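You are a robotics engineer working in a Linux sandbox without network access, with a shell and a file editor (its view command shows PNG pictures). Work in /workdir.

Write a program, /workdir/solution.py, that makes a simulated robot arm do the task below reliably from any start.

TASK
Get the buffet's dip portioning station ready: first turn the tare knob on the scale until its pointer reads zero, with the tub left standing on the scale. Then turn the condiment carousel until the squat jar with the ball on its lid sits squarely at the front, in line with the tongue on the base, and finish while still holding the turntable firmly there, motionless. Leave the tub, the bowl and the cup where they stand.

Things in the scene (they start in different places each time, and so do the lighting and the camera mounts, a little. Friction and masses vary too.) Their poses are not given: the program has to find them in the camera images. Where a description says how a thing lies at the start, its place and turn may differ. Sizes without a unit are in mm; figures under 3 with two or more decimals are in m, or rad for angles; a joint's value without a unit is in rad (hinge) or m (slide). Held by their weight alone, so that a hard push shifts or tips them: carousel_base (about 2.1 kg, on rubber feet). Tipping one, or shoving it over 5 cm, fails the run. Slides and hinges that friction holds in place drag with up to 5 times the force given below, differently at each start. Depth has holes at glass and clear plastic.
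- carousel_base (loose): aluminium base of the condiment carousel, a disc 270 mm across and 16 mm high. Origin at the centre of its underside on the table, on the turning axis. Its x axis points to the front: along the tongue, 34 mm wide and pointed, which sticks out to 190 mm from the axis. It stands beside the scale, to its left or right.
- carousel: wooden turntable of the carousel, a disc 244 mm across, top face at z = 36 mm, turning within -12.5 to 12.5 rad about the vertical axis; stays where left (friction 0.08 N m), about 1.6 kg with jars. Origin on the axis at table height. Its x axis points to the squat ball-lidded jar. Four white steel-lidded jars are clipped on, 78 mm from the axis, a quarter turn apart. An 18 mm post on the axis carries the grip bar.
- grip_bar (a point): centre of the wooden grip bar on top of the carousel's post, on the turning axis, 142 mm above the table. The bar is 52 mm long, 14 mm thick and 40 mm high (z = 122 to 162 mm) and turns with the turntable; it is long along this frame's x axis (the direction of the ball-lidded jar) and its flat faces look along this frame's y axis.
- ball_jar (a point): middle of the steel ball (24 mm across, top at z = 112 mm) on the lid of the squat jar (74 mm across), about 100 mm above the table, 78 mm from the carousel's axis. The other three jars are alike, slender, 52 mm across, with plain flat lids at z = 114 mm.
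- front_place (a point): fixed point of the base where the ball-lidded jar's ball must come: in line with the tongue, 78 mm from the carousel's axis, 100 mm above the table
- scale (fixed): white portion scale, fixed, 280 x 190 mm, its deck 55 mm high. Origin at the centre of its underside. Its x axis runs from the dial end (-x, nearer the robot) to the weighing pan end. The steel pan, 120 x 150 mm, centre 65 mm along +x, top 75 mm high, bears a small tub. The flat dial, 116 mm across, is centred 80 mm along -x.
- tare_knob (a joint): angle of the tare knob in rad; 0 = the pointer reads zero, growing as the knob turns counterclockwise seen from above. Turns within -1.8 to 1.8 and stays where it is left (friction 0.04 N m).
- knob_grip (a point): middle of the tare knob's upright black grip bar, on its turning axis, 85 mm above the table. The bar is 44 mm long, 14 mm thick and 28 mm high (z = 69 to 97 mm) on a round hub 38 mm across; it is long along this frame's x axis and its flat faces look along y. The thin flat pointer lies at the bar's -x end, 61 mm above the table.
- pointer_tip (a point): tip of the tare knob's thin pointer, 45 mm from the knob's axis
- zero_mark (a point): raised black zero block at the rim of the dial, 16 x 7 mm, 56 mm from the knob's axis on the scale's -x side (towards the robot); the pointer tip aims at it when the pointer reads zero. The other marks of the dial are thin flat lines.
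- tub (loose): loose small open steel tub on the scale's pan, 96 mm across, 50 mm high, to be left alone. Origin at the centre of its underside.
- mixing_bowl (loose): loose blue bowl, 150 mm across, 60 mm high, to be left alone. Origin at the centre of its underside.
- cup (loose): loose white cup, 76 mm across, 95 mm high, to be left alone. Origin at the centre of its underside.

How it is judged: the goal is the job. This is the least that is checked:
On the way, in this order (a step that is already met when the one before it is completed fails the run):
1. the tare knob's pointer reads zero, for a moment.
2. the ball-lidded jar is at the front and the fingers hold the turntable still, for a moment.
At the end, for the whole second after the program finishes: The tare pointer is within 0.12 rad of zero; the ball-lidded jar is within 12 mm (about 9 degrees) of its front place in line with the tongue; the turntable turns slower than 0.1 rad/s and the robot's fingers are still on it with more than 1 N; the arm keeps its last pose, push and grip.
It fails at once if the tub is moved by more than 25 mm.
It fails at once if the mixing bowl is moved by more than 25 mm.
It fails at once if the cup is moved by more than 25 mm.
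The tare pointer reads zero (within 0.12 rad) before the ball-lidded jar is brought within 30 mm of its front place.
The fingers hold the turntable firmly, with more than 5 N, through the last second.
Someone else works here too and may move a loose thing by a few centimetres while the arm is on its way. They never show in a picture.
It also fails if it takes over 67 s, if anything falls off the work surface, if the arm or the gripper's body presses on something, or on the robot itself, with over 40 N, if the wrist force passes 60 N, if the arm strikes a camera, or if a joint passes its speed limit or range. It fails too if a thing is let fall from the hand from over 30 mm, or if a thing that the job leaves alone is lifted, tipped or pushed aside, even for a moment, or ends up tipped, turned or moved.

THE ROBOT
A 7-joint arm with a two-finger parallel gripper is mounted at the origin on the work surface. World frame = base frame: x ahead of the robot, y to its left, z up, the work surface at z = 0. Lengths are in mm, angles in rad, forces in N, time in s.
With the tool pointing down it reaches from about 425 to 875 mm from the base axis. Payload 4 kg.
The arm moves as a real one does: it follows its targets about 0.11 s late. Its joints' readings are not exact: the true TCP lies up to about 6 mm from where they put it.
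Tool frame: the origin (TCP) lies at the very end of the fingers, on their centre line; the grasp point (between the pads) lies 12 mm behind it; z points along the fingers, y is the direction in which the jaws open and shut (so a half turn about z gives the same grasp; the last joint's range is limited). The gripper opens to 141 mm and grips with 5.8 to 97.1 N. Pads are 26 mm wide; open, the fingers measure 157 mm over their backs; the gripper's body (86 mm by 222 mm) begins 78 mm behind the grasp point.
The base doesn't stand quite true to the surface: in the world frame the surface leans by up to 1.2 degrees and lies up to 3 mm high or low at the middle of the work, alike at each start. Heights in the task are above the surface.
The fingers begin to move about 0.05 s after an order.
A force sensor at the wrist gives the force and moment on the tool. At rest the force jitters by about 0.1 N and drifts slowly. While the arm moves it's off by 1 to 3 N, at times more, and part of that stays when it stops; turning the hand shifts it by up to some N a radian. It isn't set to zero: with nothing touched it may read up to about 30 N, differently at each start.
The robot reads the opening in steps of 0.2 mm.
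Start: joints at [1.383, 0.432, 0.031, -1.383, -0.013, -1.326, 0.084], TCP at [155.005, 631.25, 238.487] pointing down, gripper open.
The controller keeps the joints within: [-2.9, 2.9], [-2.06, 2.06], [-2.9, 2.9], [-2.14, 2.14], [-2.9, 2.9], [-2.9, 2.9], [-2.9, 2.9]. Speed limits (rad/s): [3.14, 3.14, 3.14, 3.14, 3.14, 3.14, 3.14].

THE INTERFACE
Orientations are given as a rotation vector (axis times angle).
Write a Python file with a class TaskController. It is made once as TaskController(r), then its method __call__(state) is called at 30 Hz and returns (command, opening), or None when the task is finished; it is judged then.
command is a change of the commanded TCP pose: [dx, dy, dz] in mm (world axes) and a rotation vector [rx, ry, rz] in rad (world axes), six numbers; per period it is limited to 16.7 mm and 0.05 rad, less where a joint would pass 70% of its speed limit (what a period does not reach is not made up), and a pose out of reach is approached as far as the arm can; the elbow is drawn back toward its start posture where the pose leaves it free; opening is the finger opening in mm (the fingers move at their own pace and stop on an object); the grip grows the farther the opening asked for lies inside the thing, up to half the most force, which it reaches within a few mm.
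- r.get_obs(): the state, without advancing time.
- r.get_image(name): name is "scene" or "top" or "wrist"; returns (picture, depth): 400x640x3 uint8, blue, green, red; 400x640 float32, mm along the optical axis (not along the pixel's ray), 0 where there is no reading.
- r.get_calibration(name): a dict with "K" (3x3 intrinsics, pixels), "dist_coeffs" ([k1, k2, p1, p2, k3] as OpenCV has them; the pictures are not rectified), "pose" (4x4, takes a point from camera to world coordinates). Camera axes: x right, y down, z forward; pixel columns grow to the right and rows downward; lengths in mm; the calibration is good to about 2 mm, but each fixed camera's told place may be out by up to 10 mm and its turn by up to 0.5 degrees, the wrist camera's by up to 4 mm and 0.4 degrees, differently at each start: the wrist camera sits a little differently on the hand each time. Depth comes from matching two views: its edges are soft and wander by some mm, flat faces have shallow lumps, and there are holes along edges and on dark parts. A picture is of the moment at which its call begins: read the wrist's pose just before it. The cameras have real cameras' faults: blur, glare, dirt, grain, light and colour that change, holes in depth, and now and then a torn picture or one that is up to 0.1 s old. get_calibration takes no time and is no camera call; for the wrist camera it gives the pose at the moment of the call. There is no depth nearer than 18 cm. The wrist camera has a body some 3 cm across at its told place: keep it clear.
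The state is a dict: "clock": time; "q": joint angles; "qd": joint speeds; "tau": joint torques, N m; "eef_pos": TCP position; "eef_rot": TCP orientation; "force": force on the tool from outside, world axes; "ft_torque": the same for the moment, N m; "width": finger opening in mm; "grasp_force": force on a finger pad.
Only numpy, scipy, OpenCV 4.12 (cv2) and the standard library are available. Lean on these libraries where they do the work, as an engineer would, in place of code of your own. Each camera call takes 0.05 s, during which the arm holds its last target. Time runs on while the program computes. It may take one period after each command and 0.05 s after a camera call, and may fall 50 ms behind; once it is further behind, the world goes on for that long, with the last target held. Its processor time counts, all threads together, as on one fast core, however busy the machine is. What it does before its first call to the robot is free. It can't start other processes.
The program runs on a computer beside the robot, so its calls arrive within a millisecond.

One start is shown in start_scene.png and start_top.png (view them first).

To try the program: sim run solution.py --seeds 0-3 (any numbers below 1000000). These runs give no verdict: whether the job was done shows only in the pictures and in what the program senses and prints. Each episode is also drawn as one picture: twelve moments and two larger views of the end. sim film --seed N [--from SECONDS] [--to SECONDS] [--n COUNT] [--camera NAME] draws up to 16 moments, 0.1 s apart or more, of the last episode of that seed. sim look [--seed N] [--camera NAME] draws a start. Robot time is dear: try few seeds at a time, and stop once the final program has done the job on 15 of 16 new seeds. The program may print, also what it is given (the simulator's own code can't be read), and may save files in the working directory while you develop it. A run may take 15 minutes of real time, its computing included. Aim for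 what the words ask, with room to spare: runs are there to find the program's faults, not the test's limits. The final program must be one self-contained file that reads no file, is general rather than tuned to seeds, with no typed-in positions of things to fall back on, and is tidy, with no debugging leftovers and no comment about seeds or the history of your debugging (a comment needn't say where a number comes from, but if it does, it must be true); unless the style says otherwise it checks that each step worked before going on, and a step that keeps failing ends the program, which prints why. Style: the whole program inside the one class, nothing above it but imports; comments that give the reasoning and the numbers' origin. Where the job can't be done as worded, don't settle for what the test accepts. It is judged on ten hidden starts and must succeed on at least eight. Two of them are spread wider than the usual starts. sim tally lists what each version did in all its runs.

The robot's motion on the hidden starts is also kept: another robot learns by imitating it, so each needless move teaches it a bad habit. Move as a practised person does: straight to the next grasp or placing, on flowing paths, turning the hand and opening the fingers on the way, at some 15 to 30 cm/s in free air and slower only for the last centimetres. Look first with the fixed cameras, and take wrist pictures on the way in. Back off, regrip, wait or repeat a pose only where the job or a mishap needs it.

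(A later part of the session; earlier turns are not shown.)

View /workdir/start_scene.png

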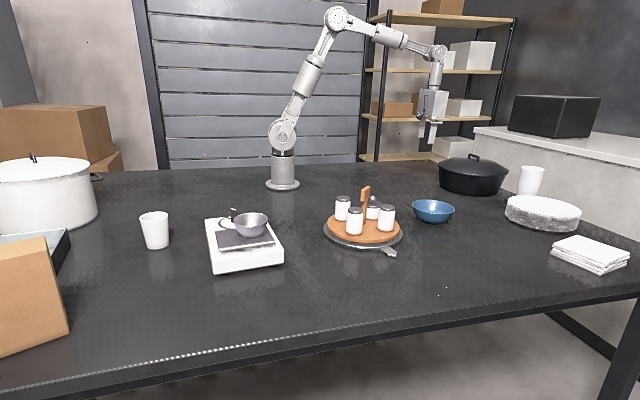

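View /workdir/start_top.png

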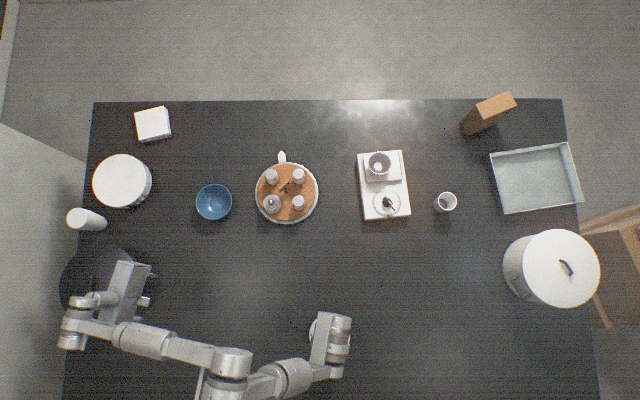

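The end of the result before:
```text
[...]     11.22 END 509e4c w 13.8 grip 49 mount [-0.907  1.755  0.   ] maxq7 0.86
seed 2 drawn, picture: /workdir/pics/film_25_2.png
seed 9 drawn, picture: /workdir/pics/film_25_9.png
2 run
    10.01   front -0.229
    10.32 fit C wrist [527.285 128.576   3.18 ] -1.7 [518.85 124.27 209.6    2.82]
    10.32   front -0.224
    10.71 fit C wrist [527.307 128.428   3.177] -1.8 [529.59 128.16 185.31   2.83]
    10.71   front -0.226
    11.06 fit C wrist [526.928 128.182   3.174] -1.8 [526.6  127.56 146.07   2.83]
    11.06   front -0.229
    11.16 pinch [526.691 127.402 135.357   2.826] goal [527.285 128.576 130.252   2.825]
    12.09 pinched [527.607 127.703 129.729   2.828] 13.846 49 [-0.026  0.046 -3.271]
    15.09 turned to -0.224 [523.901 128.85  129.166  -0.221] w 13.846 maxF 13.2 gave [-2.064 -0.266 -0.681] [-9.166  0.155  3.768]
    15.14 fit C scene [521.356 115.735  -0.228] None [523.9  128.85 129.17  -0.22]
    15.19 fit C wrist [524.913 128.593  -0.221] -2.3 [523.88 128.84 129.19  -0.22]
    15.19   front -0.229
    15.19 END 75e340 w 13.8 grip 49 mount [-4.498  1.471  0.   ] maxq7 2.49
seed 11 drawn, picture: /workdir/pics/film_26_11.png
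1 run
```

```bash
cd /workdir; cat solution.py | head -330; awk 'length>120' solution.py; wc -l solution.py
```

```bash
cd /workdir; tail -n +331 solution.py
```

```text
import cv2
import numpy as np
from scipy import ndimage
from scipy.optimize import least_squares
from scipy.spatial.transform import Rotation


class TaskController:
    """Zeroes the scale's tare knob, then turns the carousel's ball jar to the front and holds it.

    Both are the same deed: pinch an upright bar from above and turn the hand about its axis.
    The top camera finds the things; the wrist camera corrects the aim on the way in.
    All planning is in the table frame (z = height above the leaning surface), in mm, rad and s.
    A thing's pose is (x, y, heading); the hand's is (x, y, z, yaw, lean about x, lean about y).
    """

    class Failure(Exception):
        """A step did not work."""

    # Shapes from the task's sizes, lowest part first. A row is: x, y, half length or radius,
    # half width (0 for a round part), bottom, top. The scale is drawn 2 mm small all round:
    # holes nibble at its edges in depth, and a full-size outline would fit with some play.
    SCALE = ((0, 0, 138, 93, 0, 55),  # body
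             (65, 0, 58, 73, 0, 75))  # pan
    CAROUSEL = ((0, 0, 135, 0, 0, 16),  # base
                (0, 0, 122, 0, 0, 36),  # turntable
                (78, 0, 37, 0, 0, 88),  # squat jar
                (78, 0, 10, 0, 0, 110),  # its ball, as a slightly smaller cylinder
                (-78, 0, 26, 0, 0, 114),  # slender jars
                (0, 78, 26, 0, 0, 114),
                (0, -78, 26, 0, 0, 114),
                (0, 0, 26, 7, 122, 162))  # grip bar
    KNOB_X = -80.0  # the knob's axis in the scale's frame
    TONGUE_TOP = 11.0  # as measured in the depth pictures
    BAR = 14.0  # thickness of both grip bars

    # Fingertip heights. Hovering clears each bar (tops at 97 and 162) by some 30 mm; gripping
    # stays 10 mm above the knob's hub (69) and 18 mm above the jars' lids (114).
    KNOB_HOVER, KNOB_GRIP = 130.0, 79.0
    CAROUSEL_HOVER, CAROUSEL_GRIP = 190.0, 132.0
    TRAVEL_HEIGHT = 215.0  # 50 mm over the carousel's bar, the tallest thing on the way
    OPEN = 50.0  # 18 mm to spare on each side of a bar, yet well clear of the tub
    WIDE = 100.0  # for the loose carousel: the fingers miss its bar even if it is moved 40 mm
    SHUT = 4.0  # 10 mm inside a bar, which gives the full grip

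    PERIOD = 1 / 30
    SPEED = 270.0  # cruising speed in free air
    TURN_SPEED = 1.25  # under the 1.5 rad/s that the commands allow
    RAMP = 0.5  # time to reach cruising speed
    MIN_REACH = 450.0  # paths keep outside the arm's inner limit of 425
    WRIST_RANGE = 2.8  # last joint's 2.9 less a margin: at its limit the elbow swings about
    AGREE = 4.5  # two sightings of a bar agree; the knob by its bar and by the scale differ by 3
    TRIES = 3

    # The height map for the first search: cell size, corner and cells. It covers the reach ahead.
    CELL, CORNER, GRID = 8.0, np.array([100.0, -880.0]), (122, 221)

    def __init__(self, r):
        self.r = r
        self.rays = {}
        self.to_table = np.eye(4)
        self.mount_error = np.zeros(3)
        self.strokes = []
        self.time = 0.0
        self.script = self.run()

    def __call__(self, state):
        self.state = state
        try:
            next(self.script)
        except StopIteration:
            return None
        except self.Failure as why:
            print("Stopped:", why)
            return None
        return self.command(), self.opening

    # ------------------------------------------------------------------ the job

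    def run(self):
        self.survey()
        yield from self.attempt("zeroing the knob", self.zero_knob, self.KNOB_HOVER)
        yield from self.attempt("turning the carousel", self.turn_carousel, self.CAROUSEL_HOVER)

    def attempt(self, name, step, hover):
        """Runs a step; after a mishap lets go, rises clear and tries it again."""
        for _ in range(self.TRIES):
            try:
                return (yield from step())
            except self.Failure as why:
                print(f"Mishap in {name}: {why}")
                self.halt()
                yield from self.release()
                yield from self.wait(self.stroke(z=max(hover, self.hand()[2])))
        raise self.Failure(f"{name} failed {self.TRIES} times")

    def survey(self):
        """Finds the table, the scale, the knob and the carousel before the arm moves."""
        self.calibrate_wrist()
        self.level()
        for _ in range(2 * self.TRIES):
            top, scene = self.look("top"), self.look("scene")
            heights = self.height_map(top["points"])
            # The dial end is the one nearer the robot, so half of the headings will do.
            self.scale = self.fit(self.SCALE, top, self.search(self.SCALE, heights, range(-90, 91, 15)))
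            self.carousel = self.search(self.CAROUSEL, heights, range(0, 360, 15))
            self.rim = []
            found = self.measure_carousel(top)
            self.measure_carousel(scene, adopt=False)
            self.front = self.find_front()
            if found and self.scale is not None and self.front is not None:
                self.knob = np.r_[self.place(self.scale, self.KNOB_X, 0), self.read_pointer(top)]
                return self.start_motion()
        raise self.Failure("the scale, the carousel and its tongue were not all found")

    def zero_knob(self):
        def measure():
            view = self.look("wrist", self.scale)
            scale = self.fit(self.SCALE, view, self.scale)
            if scale is None:
                return None
            self.scale = scale
            knob = self.find_knob_bar(view)
            # Where the black bar gives no depth, the scale still tells where its axis is.
            self.knob = np.r_[self.place(scale, self.KNOB_X, 0), self.knob[2]] if knob is None else knob
            return view["floor"]

        def grips():
            # The pointer reads zero when the knob's heading is the scale's. Only the grip with the
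            # camera toward the pan is offered: with the other the hand would hide the scale.
            return self.knob[:2], [(self.knob[2], self.scale[2])]

        goal = yield from self.approach(measure, grips, self.KNOB_HOVER, self.KNOB_GRIP, loose=False)
        yield from self.pinch()
        yield from self.turn(goal)
        self.check_grip()
        self.knob[2] = self.hand()[3]
        yield from self.release()

        # The fingers hide the knob, so it is seen again as the hand rises. If no picture shows it,
        # the flat grip at the right yaw has to do as proof.
        clear = self.hand()[2] + 30  # fingertips 12 mm over the bar
        self.stroke(z=self.TRAVEL_HEIGHT)
        while self.hand()[2] < clear:
            yield
        for _ in range(self.TRIES):
            measure()
            error = self.wrap(self.knob[2] - self.scale[2])
            if abs(error) < 0.07:  # 0.12 is allowed, and a reading scatters by 0.02
                return
            yield
        raise self.Failure(f"the pointer reads {error:.2f} rad")

    def turn_carousel(self):
        def measure():
            view = self.look("wrist", self.carousel)
            if not self.measure_carousel(view):
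                return None
            front = self.find_front()
            self.front = self.front if front is None else front
            return view["floor"]

        def grips():
            # The bar can be gripped either way round, and turned either way round.
            jar = self.carousel[2]
            turn = self.wrap(self.front - jar)
            return self.carousel[:2], [(start, start + angle) for start in (jar, jar + np.pi)
                                       for angle in (turn, turn - np.copysign(2 * np.pi, turn))]

        goal = yield from self.approach(measure, grips, self.CAROUSEL_HOVER, self.CAROUSEL_GRIP, loose=True)
        yield from self.pinch()
        for _ in range(self.TRIES):
            self.rim = []
            yield from self.turn(goal)
            # The scene camera faces the tongue; the wrist camera sees it only with some grips.
            # If neither shows it now, it lies where it did before the turn.
            self.carousel[2] = self.front
            seen = self.measure_carousel(self.look("scene"))
            if measure() is None and not seen:
                continue
            error = self.wrap(self.front - self.carousel[2])
            if abs(error) < 0.05:  # 4 mm at the jar, a third of what is allowed
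                return self.check_grip()
            goal += error
        raise self.Failure("the ball jar is not seen at the front")

    # ------------------------------------------------------------------ gripping and turning a bar

    def approach(self, measure, grips, hover, depth, loose):
        """Brings the open fingers down round a bar; returns the yaw at which its turn will end.

        grips() gives the bar's place and the yaws at which a turn may start and end. measure()
        renews them from a wrist picture and gives the table's height there, or None if it cannot.
        """
        place, turns = grips()
        yaw, goal = self.choose_grip(place, turns)
        # Set off sideways once the fingers, still rising from the knob, are over the jars' lids.
        while self.hand()[2] < 115:
            yield
        arrival = self.travel(place, yaw)
        # Fingers that leave the knob open wide only when they are clear above the tub's rim (125).
        while self.hand()[2] < hover - 30:
            yield
        self.opening = self.WIDE if loose else self.OPEN
        # The hand starts to sink before it arrives, and so curves in from above.
        sinking = max(self.duration(abs(self.goal()[2] - hover), 170), 0.8)
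        yield from self.wait(arrival + 0.35 - sinking)
        self.stroke(sinking, z=hover)
        yield from self.wait(arrival - 0.3)

        # A picture may be torn or late, and the thing may have been moved meanwhile: the fingers
        # go on down only when two pictures agree and the hand is over the bar.
        floors = []
        for _ in range(12):
            floor = measure()
            place, turns = grips()
            shift = place - self.goal()[:2]
            agrees = np.linalg.norm(shift) < self.AGREE
            # A late picture shows the bar ahead by up to 0.1 s of travel, which is about as far
            # as the hand trails its target.
            trail = (self.sent - self.hand())[:2]
            late = not agrees and shift @ trail > 0 and np.linalg.norm(shift) < 1.3 * np.linalg.norm(trail)
            if floor is not None and not (late and floors):
                floors.append(floor)
                yaw, goal = self.choose_grip(place, turns)
                self.correct(place, yaw)
                away = self.goal() - self.hand()
                if len(floors) > 1 and agrees and np.linalg.norm(away[:2]) < 14 and abs(away[3]) < 0.2:
                    break
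            yield from self.wait(self.time + 0.25)
        else:
            raise self.Failure("the wrist camera gives no steady view of the bar")

        # A late picture taken while sinking puts the table too low, so the higher reading counts.
        end = self.stroke(0.85, z=max(floors[-2:]) + depth)
        rest = self.force()
        # A loose thing is watched and followed until the fingers are round its bar.
        checks, deadline = [end - 0.55, end - 0.25] if loose else [], end + 2
        while checks or self.time < end - 0.15:
            yield
            if self.force()[2] - rest[2] > 12:  # well over what the motion alone shows
                raise self.Failure("the fingers landed on something")
            if checks and self.time > checks[0]:
                checks.pop(0)
                if measure() is None:
                    continue
                place, turns = grips()
                shift = np.linalg.norm(place - self.goal()[:2])
                if shift > self.AGREE:
                    yaw, goal = self.choose_grip(place, turns)
                    if shift > 40 or abs(yaw - self.goal()[3]) > 0.4 or self.time > deadline:
                        raise self.Failure("it was moved too far to follow")
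                    end = max(end, self.correct(place, yaw) + 0.15)
                    checks = [end - 0.15]
        return goal

    def choose_grip(self, place, turns):
        """The start and end yaw that fit the last joint's range with the least turning in all.

        With the ball jar facing the robot, no choice quite fits. The hand then starts up to
        0.35 rad ahead of the bar, and the closing jaws turn the bar that far.
        """
        middle = np.arctan2(place[1], place[0]) + self.wrist_offset
        choices = []
        for start, end in turns:
            for whole in 2 * np.pi * np.arange(-3, 4):
                yaw = np.clip(start + whole, middle - self.WRIST_RANGE, middle + self.WRIST_RANGE)
                ahead = abs(start + whole - yaw)
                over = max(abs(end + whole - middle) - self.WRIST_RANGE, 0)
                cost = abs(yaw - self.goal()[3]) + abs(end - start) + 20 * ahead + 150 * over
                choices.append((cost, yaw, end + whole))
        return min(choices)[1:]

    def pinch(self):
        """Closes the jaws gently, so that they centre the hand and square the bar up."""
        self.rest_force = self.force()
        # The fingers' own pace of 4.5 mm a period, then under half of it for the last 7 mm a side.
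        while self.opening > self.SHUT:
            self.opening = max(self.SHUT, self.opening - (4.5 if self.opening > 28 else 2.0))
            self.comply()
            yield
        end = self.time + 0.5
        while self.time < end and not (self.state["grasp_force"] > 20 and self.state["width"] < self.BAR + 1):
            self.comply()
            yield
        self.check_grip(slack=10)

    def check_grip(self, slack=2):
        width, force = self.state["width"], self.state["grasp_force"]
        if force < 10 or not self.BAR - 3 < width < self.BAR + slack:
            raise self.Failure(f"the bar is not held flat: {width:.1f} mm, {force:.0f} N")

    def turn(self, yaw):
        end = self.stroke(self.duration(abs(yaw - self.goal()[3]), self.TURN_SPEED, 0.4), yaw=yaw)
        while self.time < end + 0.15:  # the arm follows 0.11 s late
            self.comply()
            yield
        self.check_grip(slack=10)

    def comply(self):
        """Gives way to the bar, whose axis is never exactly the hand's."""
        push = self.force() - self.rest_force
        size = np.linalg.norm(push)
        if size > 35:
            raise self.Failure(f"the bar pushes back with {size:.0f} N")
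        if size > 3:  # less than this may be the sensor's own error
            self.origin[:3] += push * (1 - 3 / size) * 0.8 * self.PERIOD  # mm/s per N

    def release(self):
        self.opening = max(self.opening, self.OPEN)
        end = self.time + 0.5
        while self.state["width"] < self.BAR + 6 and self.time < end:
            yield

    # ------------------------------------------------------------------ motion
    # The planned pose is a sum of smooth strokes. They may overlap, which rounds off corners
    # and lets a correction join a move that is under way.

    def start_motion(self):
        turn = self.to_table[:3, :3] @ Rotation.from_rotvec(self.state["eef_rot"]).as_matrix()
        pose = self.hand()
        lean = Rotation.from_matrix(turn) * self.attitude(pose).inv()
        pose[4:] = lean.as_rotvec()[:2]
        self.origin, self.sent = pose, pose.copy()
        self.opening = self.state["width"]
        # With the tool down, last joint = bearing of the hand - yaw + this offset.
        self.wrist_offset = self.state["q"][6] + pose[3] - np.arctan2(pose[1], pose[0])

    @staticmethod
    def attitude(pose):
636 solution.py
```

```text
        return Rotation.from_rotvec([pose[4], pose[5], 0]) * Rotation.from_euler("xz", [np.pi, pose[3]])

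    def hand(self):
        """The hand's pose by the joints' readings; the last joint tells the yaw's whole turns."""
        position = self.to_table[:3, :3] @ self.state["eef_pos"] + self.to_table[:3, 3]
        x_axis = self.to_table[:3, :3] @ Rotation.from_rotvec(self.state["eef_rot"]).apply([1, 0, 0])
        yaw = np.arctan2(x_axis[1], x_axis[0])
        expected = np.arctan2(position[1], position[0]) - self.state["q"][6]
        return np.r_[position, expected + self.wrap(yaw - expected), 0, 0]

    def force(self):
        return self.to_table[:3, :3] @ self.state["force"]

    def goal(self):
        return self.origin + sum(stroke[0] for stroke in self.strokes)

    def duration(self, distance, speed, ramp=RAMP):
        """Time for a stroke that cruises at this speed; a short one never gets that fast."""
        cruise = distance / speed
        return cruise + ramp if cruise > ramp else max(2 * np.sqrt(cruise * ramp), 0.2)

    def stroke(self, duration=None, xy=None, z=None, yaw=None, bow=(0, 0), ramp=RAMP):
        """Starts a stroke to the given coordinates; returns the time at which it ends."""
        start = self.goal()
        end = np.r_[start[:4], 0, 0]
        for part, value in ((slice(0, 2), xy), (2, z), (3, yaw)):
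            if value is not None:
                end[part] = value
        duration = duration or self.duration(np.linalg.norm((end - start)[:3]), self.SPEED, 0.4)
        self.strokes.append((end - start, np.r_[bow, 0, 0, 0, 0], self.time, duration, min(ramp, duration / 2)))
        return self.time + duration

    def travel(self, place, yaw):
        """A level stroke, bowed outward only as far as the arm's inner reach demands."""
        start = self.goal()
        share = np.linspace(0.1, 0.9, 17)[:, None]
        line = start[:2] + share * (place - start[:2])
        outward = line[8] / np.linalg.norm(line[8])
        for size in range(0, 400, 10):
            path = line + 4 * share * (1 - share) * size * outward
            if np.linalg.norm(path, axis=1).min() >= min(self.MIN_REACH, np.hypot(*place), np.hypot(*start[:2])):
                break
        length = np.linalg.norm(np.diff(np.vstack([start[:2], path, place]), axis=0), axis=1).sum()
        duration = max(self.duration(length, self.SPEED), self.duration(abs(yaw - start[3]), self.TURN_SPEED))
        return self.stroke(duration, xy=place, yaw=yaw, bow=size * outward)

    def correct(self, place, yaw):
        """A short, gentle stroke that mends the aim."""
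        change = np.r_[place, 0, yaw] - self.goal()[:4]
        duration = max(0.4, self.duration(np.linalg.norm(change[:2]), 150, 0.25),
                       self.duration(abs(change[3]), self.TURN_SPEED, 0.25))
        return self.stroke(duration, xy=place, yaw=yaw)

    def planned(self):
        pose = self.origin.copy()
        for change, bow, start, duration, ramp in self.strokes:
            t = np.clip(self.time - start, 0, duration)
            # The speed rises and falls as a raised cosine and is constant in between.
            rise, fall = min(t, ramp), max(t - duration + ramp, 0)
            share = (t - (rise + fall) / 2
                     + ramp / (2 * np.pi) * (np.sin(np.pi * fall / ramp) - np.sin(np.pi * rise / ramp)))
            share /= duration - ramp
            pose += change * share + 4 * share * (1 - share) * bow
        return pose

    def halt(self):
        self.origin, self.strokes = self.hand(), []

    def wait(self, until):
        while self.time < until:
            yield

    def command(self):
        # The plan's time stands still during a picture: making it up would jerk the arm.
        self.time += self.PERIOD
        change = self.planned() - self.sent
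        # Stay within the limits of a command, since what is cut off would be lost.
        change /= max(1, np.linalg.norm(change[:3]) / 16, np.linalg.norm(change[3:]) / 0.049)
        turn = self.attitude(self.sent + change) * self.attitude(self.sent).inv()
        self.sent = self.sent + change
        to_world = self.to_table[:3, :3].T
        return np.r_[to_world @ change[:3], to_world @ turn.as_rotvec()]

    # ------------------------------------------------------------------ seeing

    @staticmethod
    def wrap(angle):
        return (angle + np.pi) % (2 * np.pi) - np.pi

    @staticmethod
    def place(pose, x, y):
        """A thing's own (x, y) in the table frame."""
        c, s = np.cos(pose[2]), np.sin(pose[2])
        return np.stack([pose[0] + c * x - s * y, pose[1] + s * x + c * y], axis=-1)

    @staticmethod
    def local(pose, points):
        """Table-frame points as a thing's own (x, y)."""
        c, s = np.cos(pose[2]), np.sin(pose[2])
        x, y = points[..., 0] - pose[0], points[..., 1] - pose[1]
        return c * x + s * y, c * y - s * x

    def capture(self, name):
        """A grey picture, its depth, its calibration, and each pixel's ray at unit depth."""
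        calibration = self.r.get_calibration(name)
        picture, depth = self.r.get_image(name)
        if name not in self.rays:
            pixels = np.dstack(np.meshgrid(np.arange(640.0), np.arange(400.0))).reshape(-1, 1, 2)
            flat = cv2.undistortPoints(pixels, calibration["K"], calibration["dist_coeffs"])
            self.rays[name] = np.c_[flat[:, 0], np.ones(len(flat))].astype(np.float32)
        return cv2.cvtColor(picture, cv2.COLOR_BGR2GRAY), depth.ravel(), calibration, self.rays[name]

    def calibrate_wrist(self):
        """Measures the wrist camera's mounting error on the open fingers, whose place is known.

        If they give no depth, the told mounting stands and comply() takes up the few mm.
        """
        tool = Rotation.from_rotvec(self.state["eef_rot"])
        for _ in range(self.TRIES):
            _, depth, calibration, rays = self.capture("wrist")
            near = (depth > 0) & (depth < 240)  # the fingertips are 210 mm from the camera
            pose, points = calibration["pose"], rays[near] * depth[near, None]
            points = tool.inv().apply(points @ pose[:3, :3].T + pose[:3, 3] - self.state["eef_pos"])
            points = points[(np.abs(points[:, 0]) < 25) & (points[:, 2] < 10)]
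            pads = [points[np.abs(points[:, 1] - side * self.state["width"] / 2) < 15] for side in (-1, 1)]
            if min(map(len, pads)) > 150:  # a whole pad gives about 300 readings
                front = np.mean([np.percentile(pad[:, 0], 97) for pad in pads])
                middle = np.mean([np.median(pad[:, 1]) for pad in pads])
                self.mount_error = np.array([front - 13, middle, 0])  # a pad is 26 mm wide
                return

    def level(self):
        """Sets the table frame from the surface as the two fixed cameras see it."""
        planes = [self.look(name)["plane"] for name in ("top", "scene")]
        a, b, c = np.mean(planes, axis=0)
        self.to_table[:3, :3] = Rotation.from_rotvec([-b, a, 0]).as_matrix()
        self.to_table[2, 3] = -c

    def look(self, name, near=None):
        """A view: the picture, its camera, and its points with heights over the table it shows.

        The wide wrist view is cut down to the neighbourhood of the pose `near`.
        """
        self.state = self.r.get_obs()
        grey, depth, calibration, rays = self.capture(name)
        pose = calibration["pose"].copy()
        if name == "wrist":
            pose[:3, 3] -= Rotation.from_rotvec(self.state["eef_rot"]).apply(self.mount_error)
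        pose = (self.to_table @ pose).astype(np.float32)
        rays = rays @ pose[:3, :3].T
        points = rays * depth[:, None] + pose[:3, 3]
        x, y, z = points.T
        if name == "wrist":
            # Whatever is as high as the fingertips is left out, the fingers with it.
            keep = ((x - near[0]) ** 2 + (y - near[1]) ** 2 < 300 ** 2) & (z < self.hand()[2] - 4)
        else:
            keep = (x > self.CORNER[0]) & (x * x + y * y < 1100 ** 2) & (z < 200)
        points = points[keep & (z > -45) & (depth > 0)].astype(float)

        low = points[points[:, 2] < 30]
        low = low[::len(low) // 3000 + 1]
        if len(low) < 200:
            raise self.Failure(f"the {name} camera does not see the table")
        terms = np.c_[low[:, :2], np.ones(len(low))]
        plane = np.array([0, 0, np.median(low[:, 2])])
        for tolerance in (20, 12, 8, 6):
            flat = np.abs(terms @ plane - low[:, 2]) < tolerance
            plane = np.linalg.lstsq(terms[flat], low[flat, 2], rcond=None)[0]
        points[:, 2] -= points[:, :2] @ plane[:2] + plane[2]
        return {"grey": grey, "calibration": calibration, "pose": pose, "points": points, "plane": plane,
                "floor": None if near is None else plane @ [near[0], near[1], 1],
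                "glare": rays[(depth == 0) & (grey.ravel() > 225) & (rays[:, 2] < 0)],
                "noise": 4.0 if name == "top" else 2.0}  # about the scatter of its depth readings

    def height_map(self, points):
        index = np.rint((points[:, :2] - self.CORNER) / self.CELL).astype(int)
        inside = ((index >= 0) & (index < self.GRID)).all(axis=1)
        cell = np.ravel_multi_index(index[inside].T, self.GRID)
        count = np.bincount(cell, minlength=np.prod(self.GRID)).reshape(self.GRID)
        total = np.bincount(cell, points[inside, 2], np.prod(self.GRID)).reshape(self.GRID)
        nearest = tuple(ndimage.distance_transform_edt(count == 0, return_distances=False, return_indices=True))
        return (total[nearest] / count[nearest]).astype(np.float32)

    @staticmethod
    def outside(part, x, y):
        """Signed distance from a part's outline."""
        px, py, length, width = part[:4]
        if width:
            return np.maximum(np.abs(x - px) - length, np.abs(y - py) - width)
        return np.hypot(x - px, y - py) - length

    def search(self, shape, heights, degrees):
        """The pose at which a shape, with 20 mm of bare table round it, best matches the height map."""
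        half = 23  # cells; holds the scale's half diagonal of 170 mm
        grid = np.stack(np.mgrid[-half:half + 1, -half:half + 1], axis=-1) * self.CELL
        matches = []
        for heading in np.radians(degrees):
            x, y = self.local((0, 0, heading), grid)
            template = np.zeros(x.shape, np.float32)
            for part in shape:
                template[self.outside(part, x, y) < 0] = part[5]
            mask = (self.outside(shape[0], x, y) < 20).astype(np.float32)
            error, _, (column, row), _ = cv2.minMaxLoc(cv2.matchTemplate(heights, template, cv2.TM_SQDIFF, mask=mask))
            matches.append((error / mask.sum(), *(self.CORNER + self.CELL * np.add((row, column), half)), heading))
        return np.array(min(matches)[1:])

    def distance(self, pose, shape, points):
        """Signed distance of points from a shape's surface."""
        x, y = self.local(pose, points)
        nearest = np.inf
        for part in shape:
            side = self.outside(part, x, y)
            up = points[:, 2] - part[5]
            if part[4]:  # it does not stand on the table, so it has an underside
                up = np.maximum(up, part[4] - points[:, 2])
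            nearest = np.minimum(nearest, np.hypot(np.maximum(side, 0), np.maximum(up, 0))
                                 + np.minimum(np.maximum(side, up), 0))
        return nearest

    def fit(self, shape, view, pose):
        """The pose at which a shape fits a view's points, or None if it leaves many unexplained."""
        def solve(points, count, softness):
            return least_squares(self.distance, pose, args=(shape, points[::len(points) // count + 1]),
                                 loss="cauchy", f_scale=softness, x_scale=(1, 1, 0.01), ftol=1e-4, max_nfev=15)

        height = view["points"][:, 2]
        points = view["points"][(height > 22) & (height < shape[-1][5] + view["noise"] * 2)]
        points = points[self.outside(shape[0], *self.local(pose, points)) < 60]
        if len(points) < 300:
            return None
        # A loose pass first, which catches a thing that is some centimetres from where it was.
        pose = solve(points, 500, 10).x
        # The fine pass takes the points near the outlines: flat tops say nothing about the place.
        x, y = self.local(pose, points)
        outlines = np.array([self.outside(part, x, y) for part in shape])
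        inside = outlines[0] < 10
        if shape is self.CAROUSEL:
            # The four jars fit nearly as well a quarter turn on, so all four ways are compared.
            sample = points[inside][::inside.sum() // 2000 + 1]
            pose = min((pose + [0, 0, k * np.pi / 2] for k in (0, 1, -1, 2)),
                       key=lambda p: np.minimum(np.abs(self.distance(p, shape, sample)), 15).sum())
        edges = points[inside & (np.abs(outlines).min(axis=0) < 12)]
        if len(edges) < 150:
            return None
        result = solve(edges, 2000, view["noise"])
        return result.x if np.mean(np.abs(result.fun) < 2 * view["noise"]) > 0.7 else None

    def read_pointer(self, view):
        """The knob's heading: the one that lays the black pointer and bar on the darkest pixels."""
        pointer = [(x, 0, 61) for x in range(-43, -22)]
        bar = [(x, y, 97) for x in range(9, 22, 2) for y in (-3, 0, 3)]  # its other end has a white stripe
        model = np.array(pointer + bar, float)
        headings = self.scale[2] + np.arange(-1.8, 1.81, 0.02)
        axis = self.place(self.scale, self.KNOB_X, 0)
        xy = self.place((*axis, headings[:, None]), model[:, 0], model[:, 1])
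        points = np.dstack([xy, np.broadcast_to(model[:, 2] + view["plane"] @ [*axis, 1], xy.shape[:2])])
        to_camera = np.linalg.inv(view["pose"].astype(float))
        pixels = cv2.projectPoints(points.reshape(-1, 3), cv2.Rodrigues(to_camera[:3, :3])[0], to_camera[:3, 3],
                                   view["calibration"]["K"], view["calibration"]["dist_coeffs"])[0]
        shade = cv2.remap(view["grey"], pixels.reshape(xy.shape).astype(np.float32), None, cv2.INTER_LINEAR)
        score = shade[:, :len(pointer)].mean(axis=1) + 0.3 * shade[:, len(pointer):].mean(axis=1)
        return headings[np.argmin(ndimage.gaussian_filter1d(score, 2, mode="nearest"))]

    def find_knob_bar(self, view):
        """The knob's pose from the top face of its bar, or None unless that face is seen whole."""
        points = view["points"][np.abs(view["points"][:, 2] - 97) < 3.5, :2]
        points = points[np.linalg.norm(points - self.place(self.scale, self.KNOB_X, 0), axis=1) < 35]
        if len(points) < 80:
            return None
        variances, axes = np.linalg.eigh(np.cov(points.T))
        width, length = np.sqrt(12 * variances)  # of an evenly filled rectangle
        if abs(length - 44) > 4 or abs(width - self.BAR) > 4:
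            return None
        # Both ends look alike in depth: the heading is the one nearer to the last known.
        change = self.wrap(2 * (np.arctan2(axes[1, 1], axes[0, 1]) - self.knob[2])) / 2
        return np.r_[points.mean(axis=0), self.knob[2] + change]

    def measure_carousel(self, view, adopt=True):
        """Fits the carousel, and notes the bearing from the ball jar of the points round its base."""
        pose = self.fit(self.CAROUSEL, view, self.carousel)
        if pose is None:
            return False
        if adopt:
            self.carousel = pose
        # Glare on the aluminium leaves holes in depth: such pixels are put at the tongue's height.
        eye, rays = view["pose"][:3, 3], view["glare"]
        glare = eye + rays * ((view["plane"] @ [*pose[:2], 1] + self.TONGUE_TOP - eye[2]) / rays[:, 2:])
        glare[:, 2] = 0.75 * self.TONGUE_TOP  # half a vote each, as the table can glare too
        points = np.vstack([view["points"], glare])
        x, y = self.local(pose, points)
        ring = np.abs(np.hypot(x, y) - 157) < 15  # between the base's edge and the tongue's point
        self.rim.append(np.c_[np.arctan2(y[ring], x[ring]), points[ring, 2]])
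        return True

    def find_front(self):
        """The tongue's heading by the views noted since the turntable last turned, or None."""
        bearing, height = np.vstack(self.rim + [np.zeros((0, 2))]).T
        # +1 at the tongue's height, -1 on the table and on anything too tall.
        vote = np.where(height < 20, np.clip(2 * height / self.TONGUE_TOP - 1, -1, 1), -1)
        bins = np.rint(np.degrees(bearing) * 2).astype(int) % 720  # half degrees
        votes = np.bincount(bins, vote, 720) / (np.bincount(bins, minlength=720) + 1)
        # The tongue's 34 mm span 12.5 degrees of the ring.
        score = ndimage.gaussian_filter1d(ndimage.uniform_filter1d(votes, 25, mode="wrap"), 3, mode="wrap")
        if score.max() < 0.25:
            return None
        return self.wrap(self.carousel[2] + np.radians(np.argmax(score) / 2))
```

```bash
cd /workdir; cat > e5.py <<'E'
exec(open('ed.py').read())
sub('''        def measure():
            view = self.look("wrist", self.carousel)
            if not self.measure_carousel(view):
                return None
            front = self.find_front()
            self.front = self.front if front is None else front
''','''        def measure(leeway=np.pi):
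            view = self.look("wrist", self.carousel)
            if not self.measure_carousel(view):
                return None
            front = self.find_front()
            if front is not None and abs(self.wrap(front - self.front)) <= leeway:
                self.front = front
''')
sub('''            # If neither shows it now, it lies where it did before the turn.
''','''            # If neither shows it near where it was, it is still there: the rubber feet hold the base.
''')
sub('if measure() is None and not seen:','if measure(leeway=0.3) is None and not seen:')
sub('''                return self.check_grip()
            goal += error
''','''                self.check_grip()
                print(f"Holding the ball jar {error:+.3f} rad from the front with {self.state['grasp_force']:.0f} N.")
                return
            if abs(error) > 0.4:  # too much to mend with this grip
                break
            goal += error
''')
sub('''scatters by 0.02
                return
''','''scatters by 0.02
                print(f"The pointer reads {error:+.3f} rad.")
                return
''')
sub('''                yield from self.wait(self.stroke(z=max(hover, self.hand()[2])))
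''','''                yield from self.wait(self.stroke(z=max(hover, self.hand()[2])) + 0.2)
                # At rest the hand is at its target, even if the arm has cut some command short.
                self.halt()
                self.sent = self.hand()
''')
sub('RAMP = 0.5 ','RAMP = 0.45 ')
sub('self.TURN_SPEED, 0.4), yaw=yaw)','self.TURN_SPEED), yaw=yaw)')
sub('''speed, ramp=RAMP):''','speed):')
sub('return cruise + ramp if cruise > ramp else max(2 * np.sqrt(cruise * ramp), 0.2)','return cruise + self.RAMP if cruise > self.RAMP else max(2 * np.sqrt(cruise * self.RAMP), 0.2)')
sub('bow=(0, 0), ramp=RAMP):','bow=(0, 0)):')
sub('self.SPEED, 0.4)','self.SPEED)')
sub('self.time, duration, min(ramp, duration / 2)))','self.time, duration))')
sub('''        for change, bow, start, duration, ramp in self.strokes:
            t = np.clip(self.time - start, 0, duration)
''','''        for change, bow, start, duration in self.strokes:
            t, ramp = np.clip(self.time - start, 0, duration), min(self.RAMP, duration / 2)
''')
sub('''150, 0.25),
                       self.duration(abs(change[3]), self.TURN_SPEED, 0.25))''','''self.SPEED),
                       self.duration(abs(change[3]), self.TURN_SPEED))''')
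sub('''                cost = abs(yaw''','''                # Starting ahead is a last resort; ending out of range is worse still.
                cost = abs(yaw''')
sub('''        self.check_grip(slack=10)

    def check_grip''','''        self.check_grip(slack=10)  # a bar that is still askew may square up during the turn

    def check_grip''')
sub('''        if size > 35:
''','''        if size > 35:  # well short of the wrist's 60 N
''')
sub('''    def halt(self):
''','''    def halt(self):
        """Drops all strokes and stays where the hand is."""
''')
sub('''    def height_map(self, points):
''','''    def height_map(self, points):
        """Mean height in each cell; a cell without readings takes its nearest neighbour's."""
''')
open('solution.py','w').write(s.rstrip()+'\n')
E
python3 e5.py; awk 'length>120' solution.py; sim run solution.py --seeds 100-107
```

```text
seed 100: ran (16.5 s)
  peaks (forces smoothed over 0.04 s; joint_speed as a share of its limit): {'wrist_N': 10.1, 'joint_speed': 0.37}
  printed:
    The pointer reads -0.010 rad.
    Holding the ball jar +0.000 rad from the front with 49 N.
seed 101: ran (12.17 s)
  peaks (forces smoothed over 0.04 s; joint_speed as a share of its limit): {'wrist_N': 15.93, 'joint_speed': 0.44}
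  printed:
    The pointer reads +0.000 rad.
    Holding the ball jar -0.009 rad from the front with 49 N.
seed 102: ran (15.59 s, 0.07 s of it while the program computed)
  peaks (forces smoothed over 0.04 s; joint_speed as a share of its limit): {'wrist_N': 17.14, 'joint_speed': 0.39}; upsets: ['carousel_base was moved 26 mm at 8.8 s']
  printed:
    The pointer reads +0.004 rad.
    Holding the ball jar +0.009 rad from the front with 49 N.
seed 103: ran (13.47 s, 0.05 s of it while the program computed)
  peaks (forces smoothed over 0.04 s; joint_speed as a share of its limit): {'wrist_N': 17.27, 'joint_speed': 0.37}; upsets: ['carousel_base was moved 18 mm at 7.5 s']
  printed:
    The pointer reads -0.009 rad.
    Holding the ball jar +0.000 rad from the front with 49 N.
seed 104: ran (15.02 s)
  peaks (forces smoothed over 0.04 s; joint_speed as a share of its limit): {'wrist_N': 17.86, 'joint_speed': 0.38}
  printed:
    The pointer reads +0.017 rad.
    Holding the ball jar +0.017 rad from the front with 49 N.
seed 105: ran (14.93 s)
  peaks (forces smoothed over 0.04 s; joint_speed as a share of its limit): {'wrist_N': 8.79, 'joint_speed': 0.38}; upsets: ['carousel_base was moved 29 mm at 9.7 s']
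  printed:
    The pointer reads +0.005 rad.
    Holding the ball jar +0.026 rad from the front with 49 N.
seed 106: ran (14.7 s)
  peaks (forces smoothed over 0.04 s; joint_speed as a share of its limit): {'wrist_N': 17.85, 'joint_speed': 0.5}
  printed:
    The pointer reads -0.003 rad.
    Holding the ball jar +0.000 rad from the front with 49 N.
seed 107: ran (17.15 s, 0.05 s of it while the program computed)
  peaks (forces smoothed over 0.04 s; joint_speed as a share of its limit): {'wrist_N': 19.45, 'joint_speed': 0.39}
  printed:
    The pointer reads -0.006 rad.
    Holding the ball jar +0.009 rad from the front with 49 N.
seed 100 drawn, picture: /workdir/pics/film_34_100.png
seed 101 drawn, picture: /workdir/pics/film_34_101.png
seed 102 drawn, picture: /workdir/pics/film_34_102.png
seed 103 drawn, picture: /workdir/pics/film_34_103.png
seed 104 drawn, picture: /workdir/pics/film_34_104.png
seed 105 drawn, picture: /workdir/pics/film_34_105.png
seed 106 drawn, picture: /workdir/pics/film_34_106.png
seed 107 drawn, picture: /workdir/pics/film_34_107.png
8 run
```

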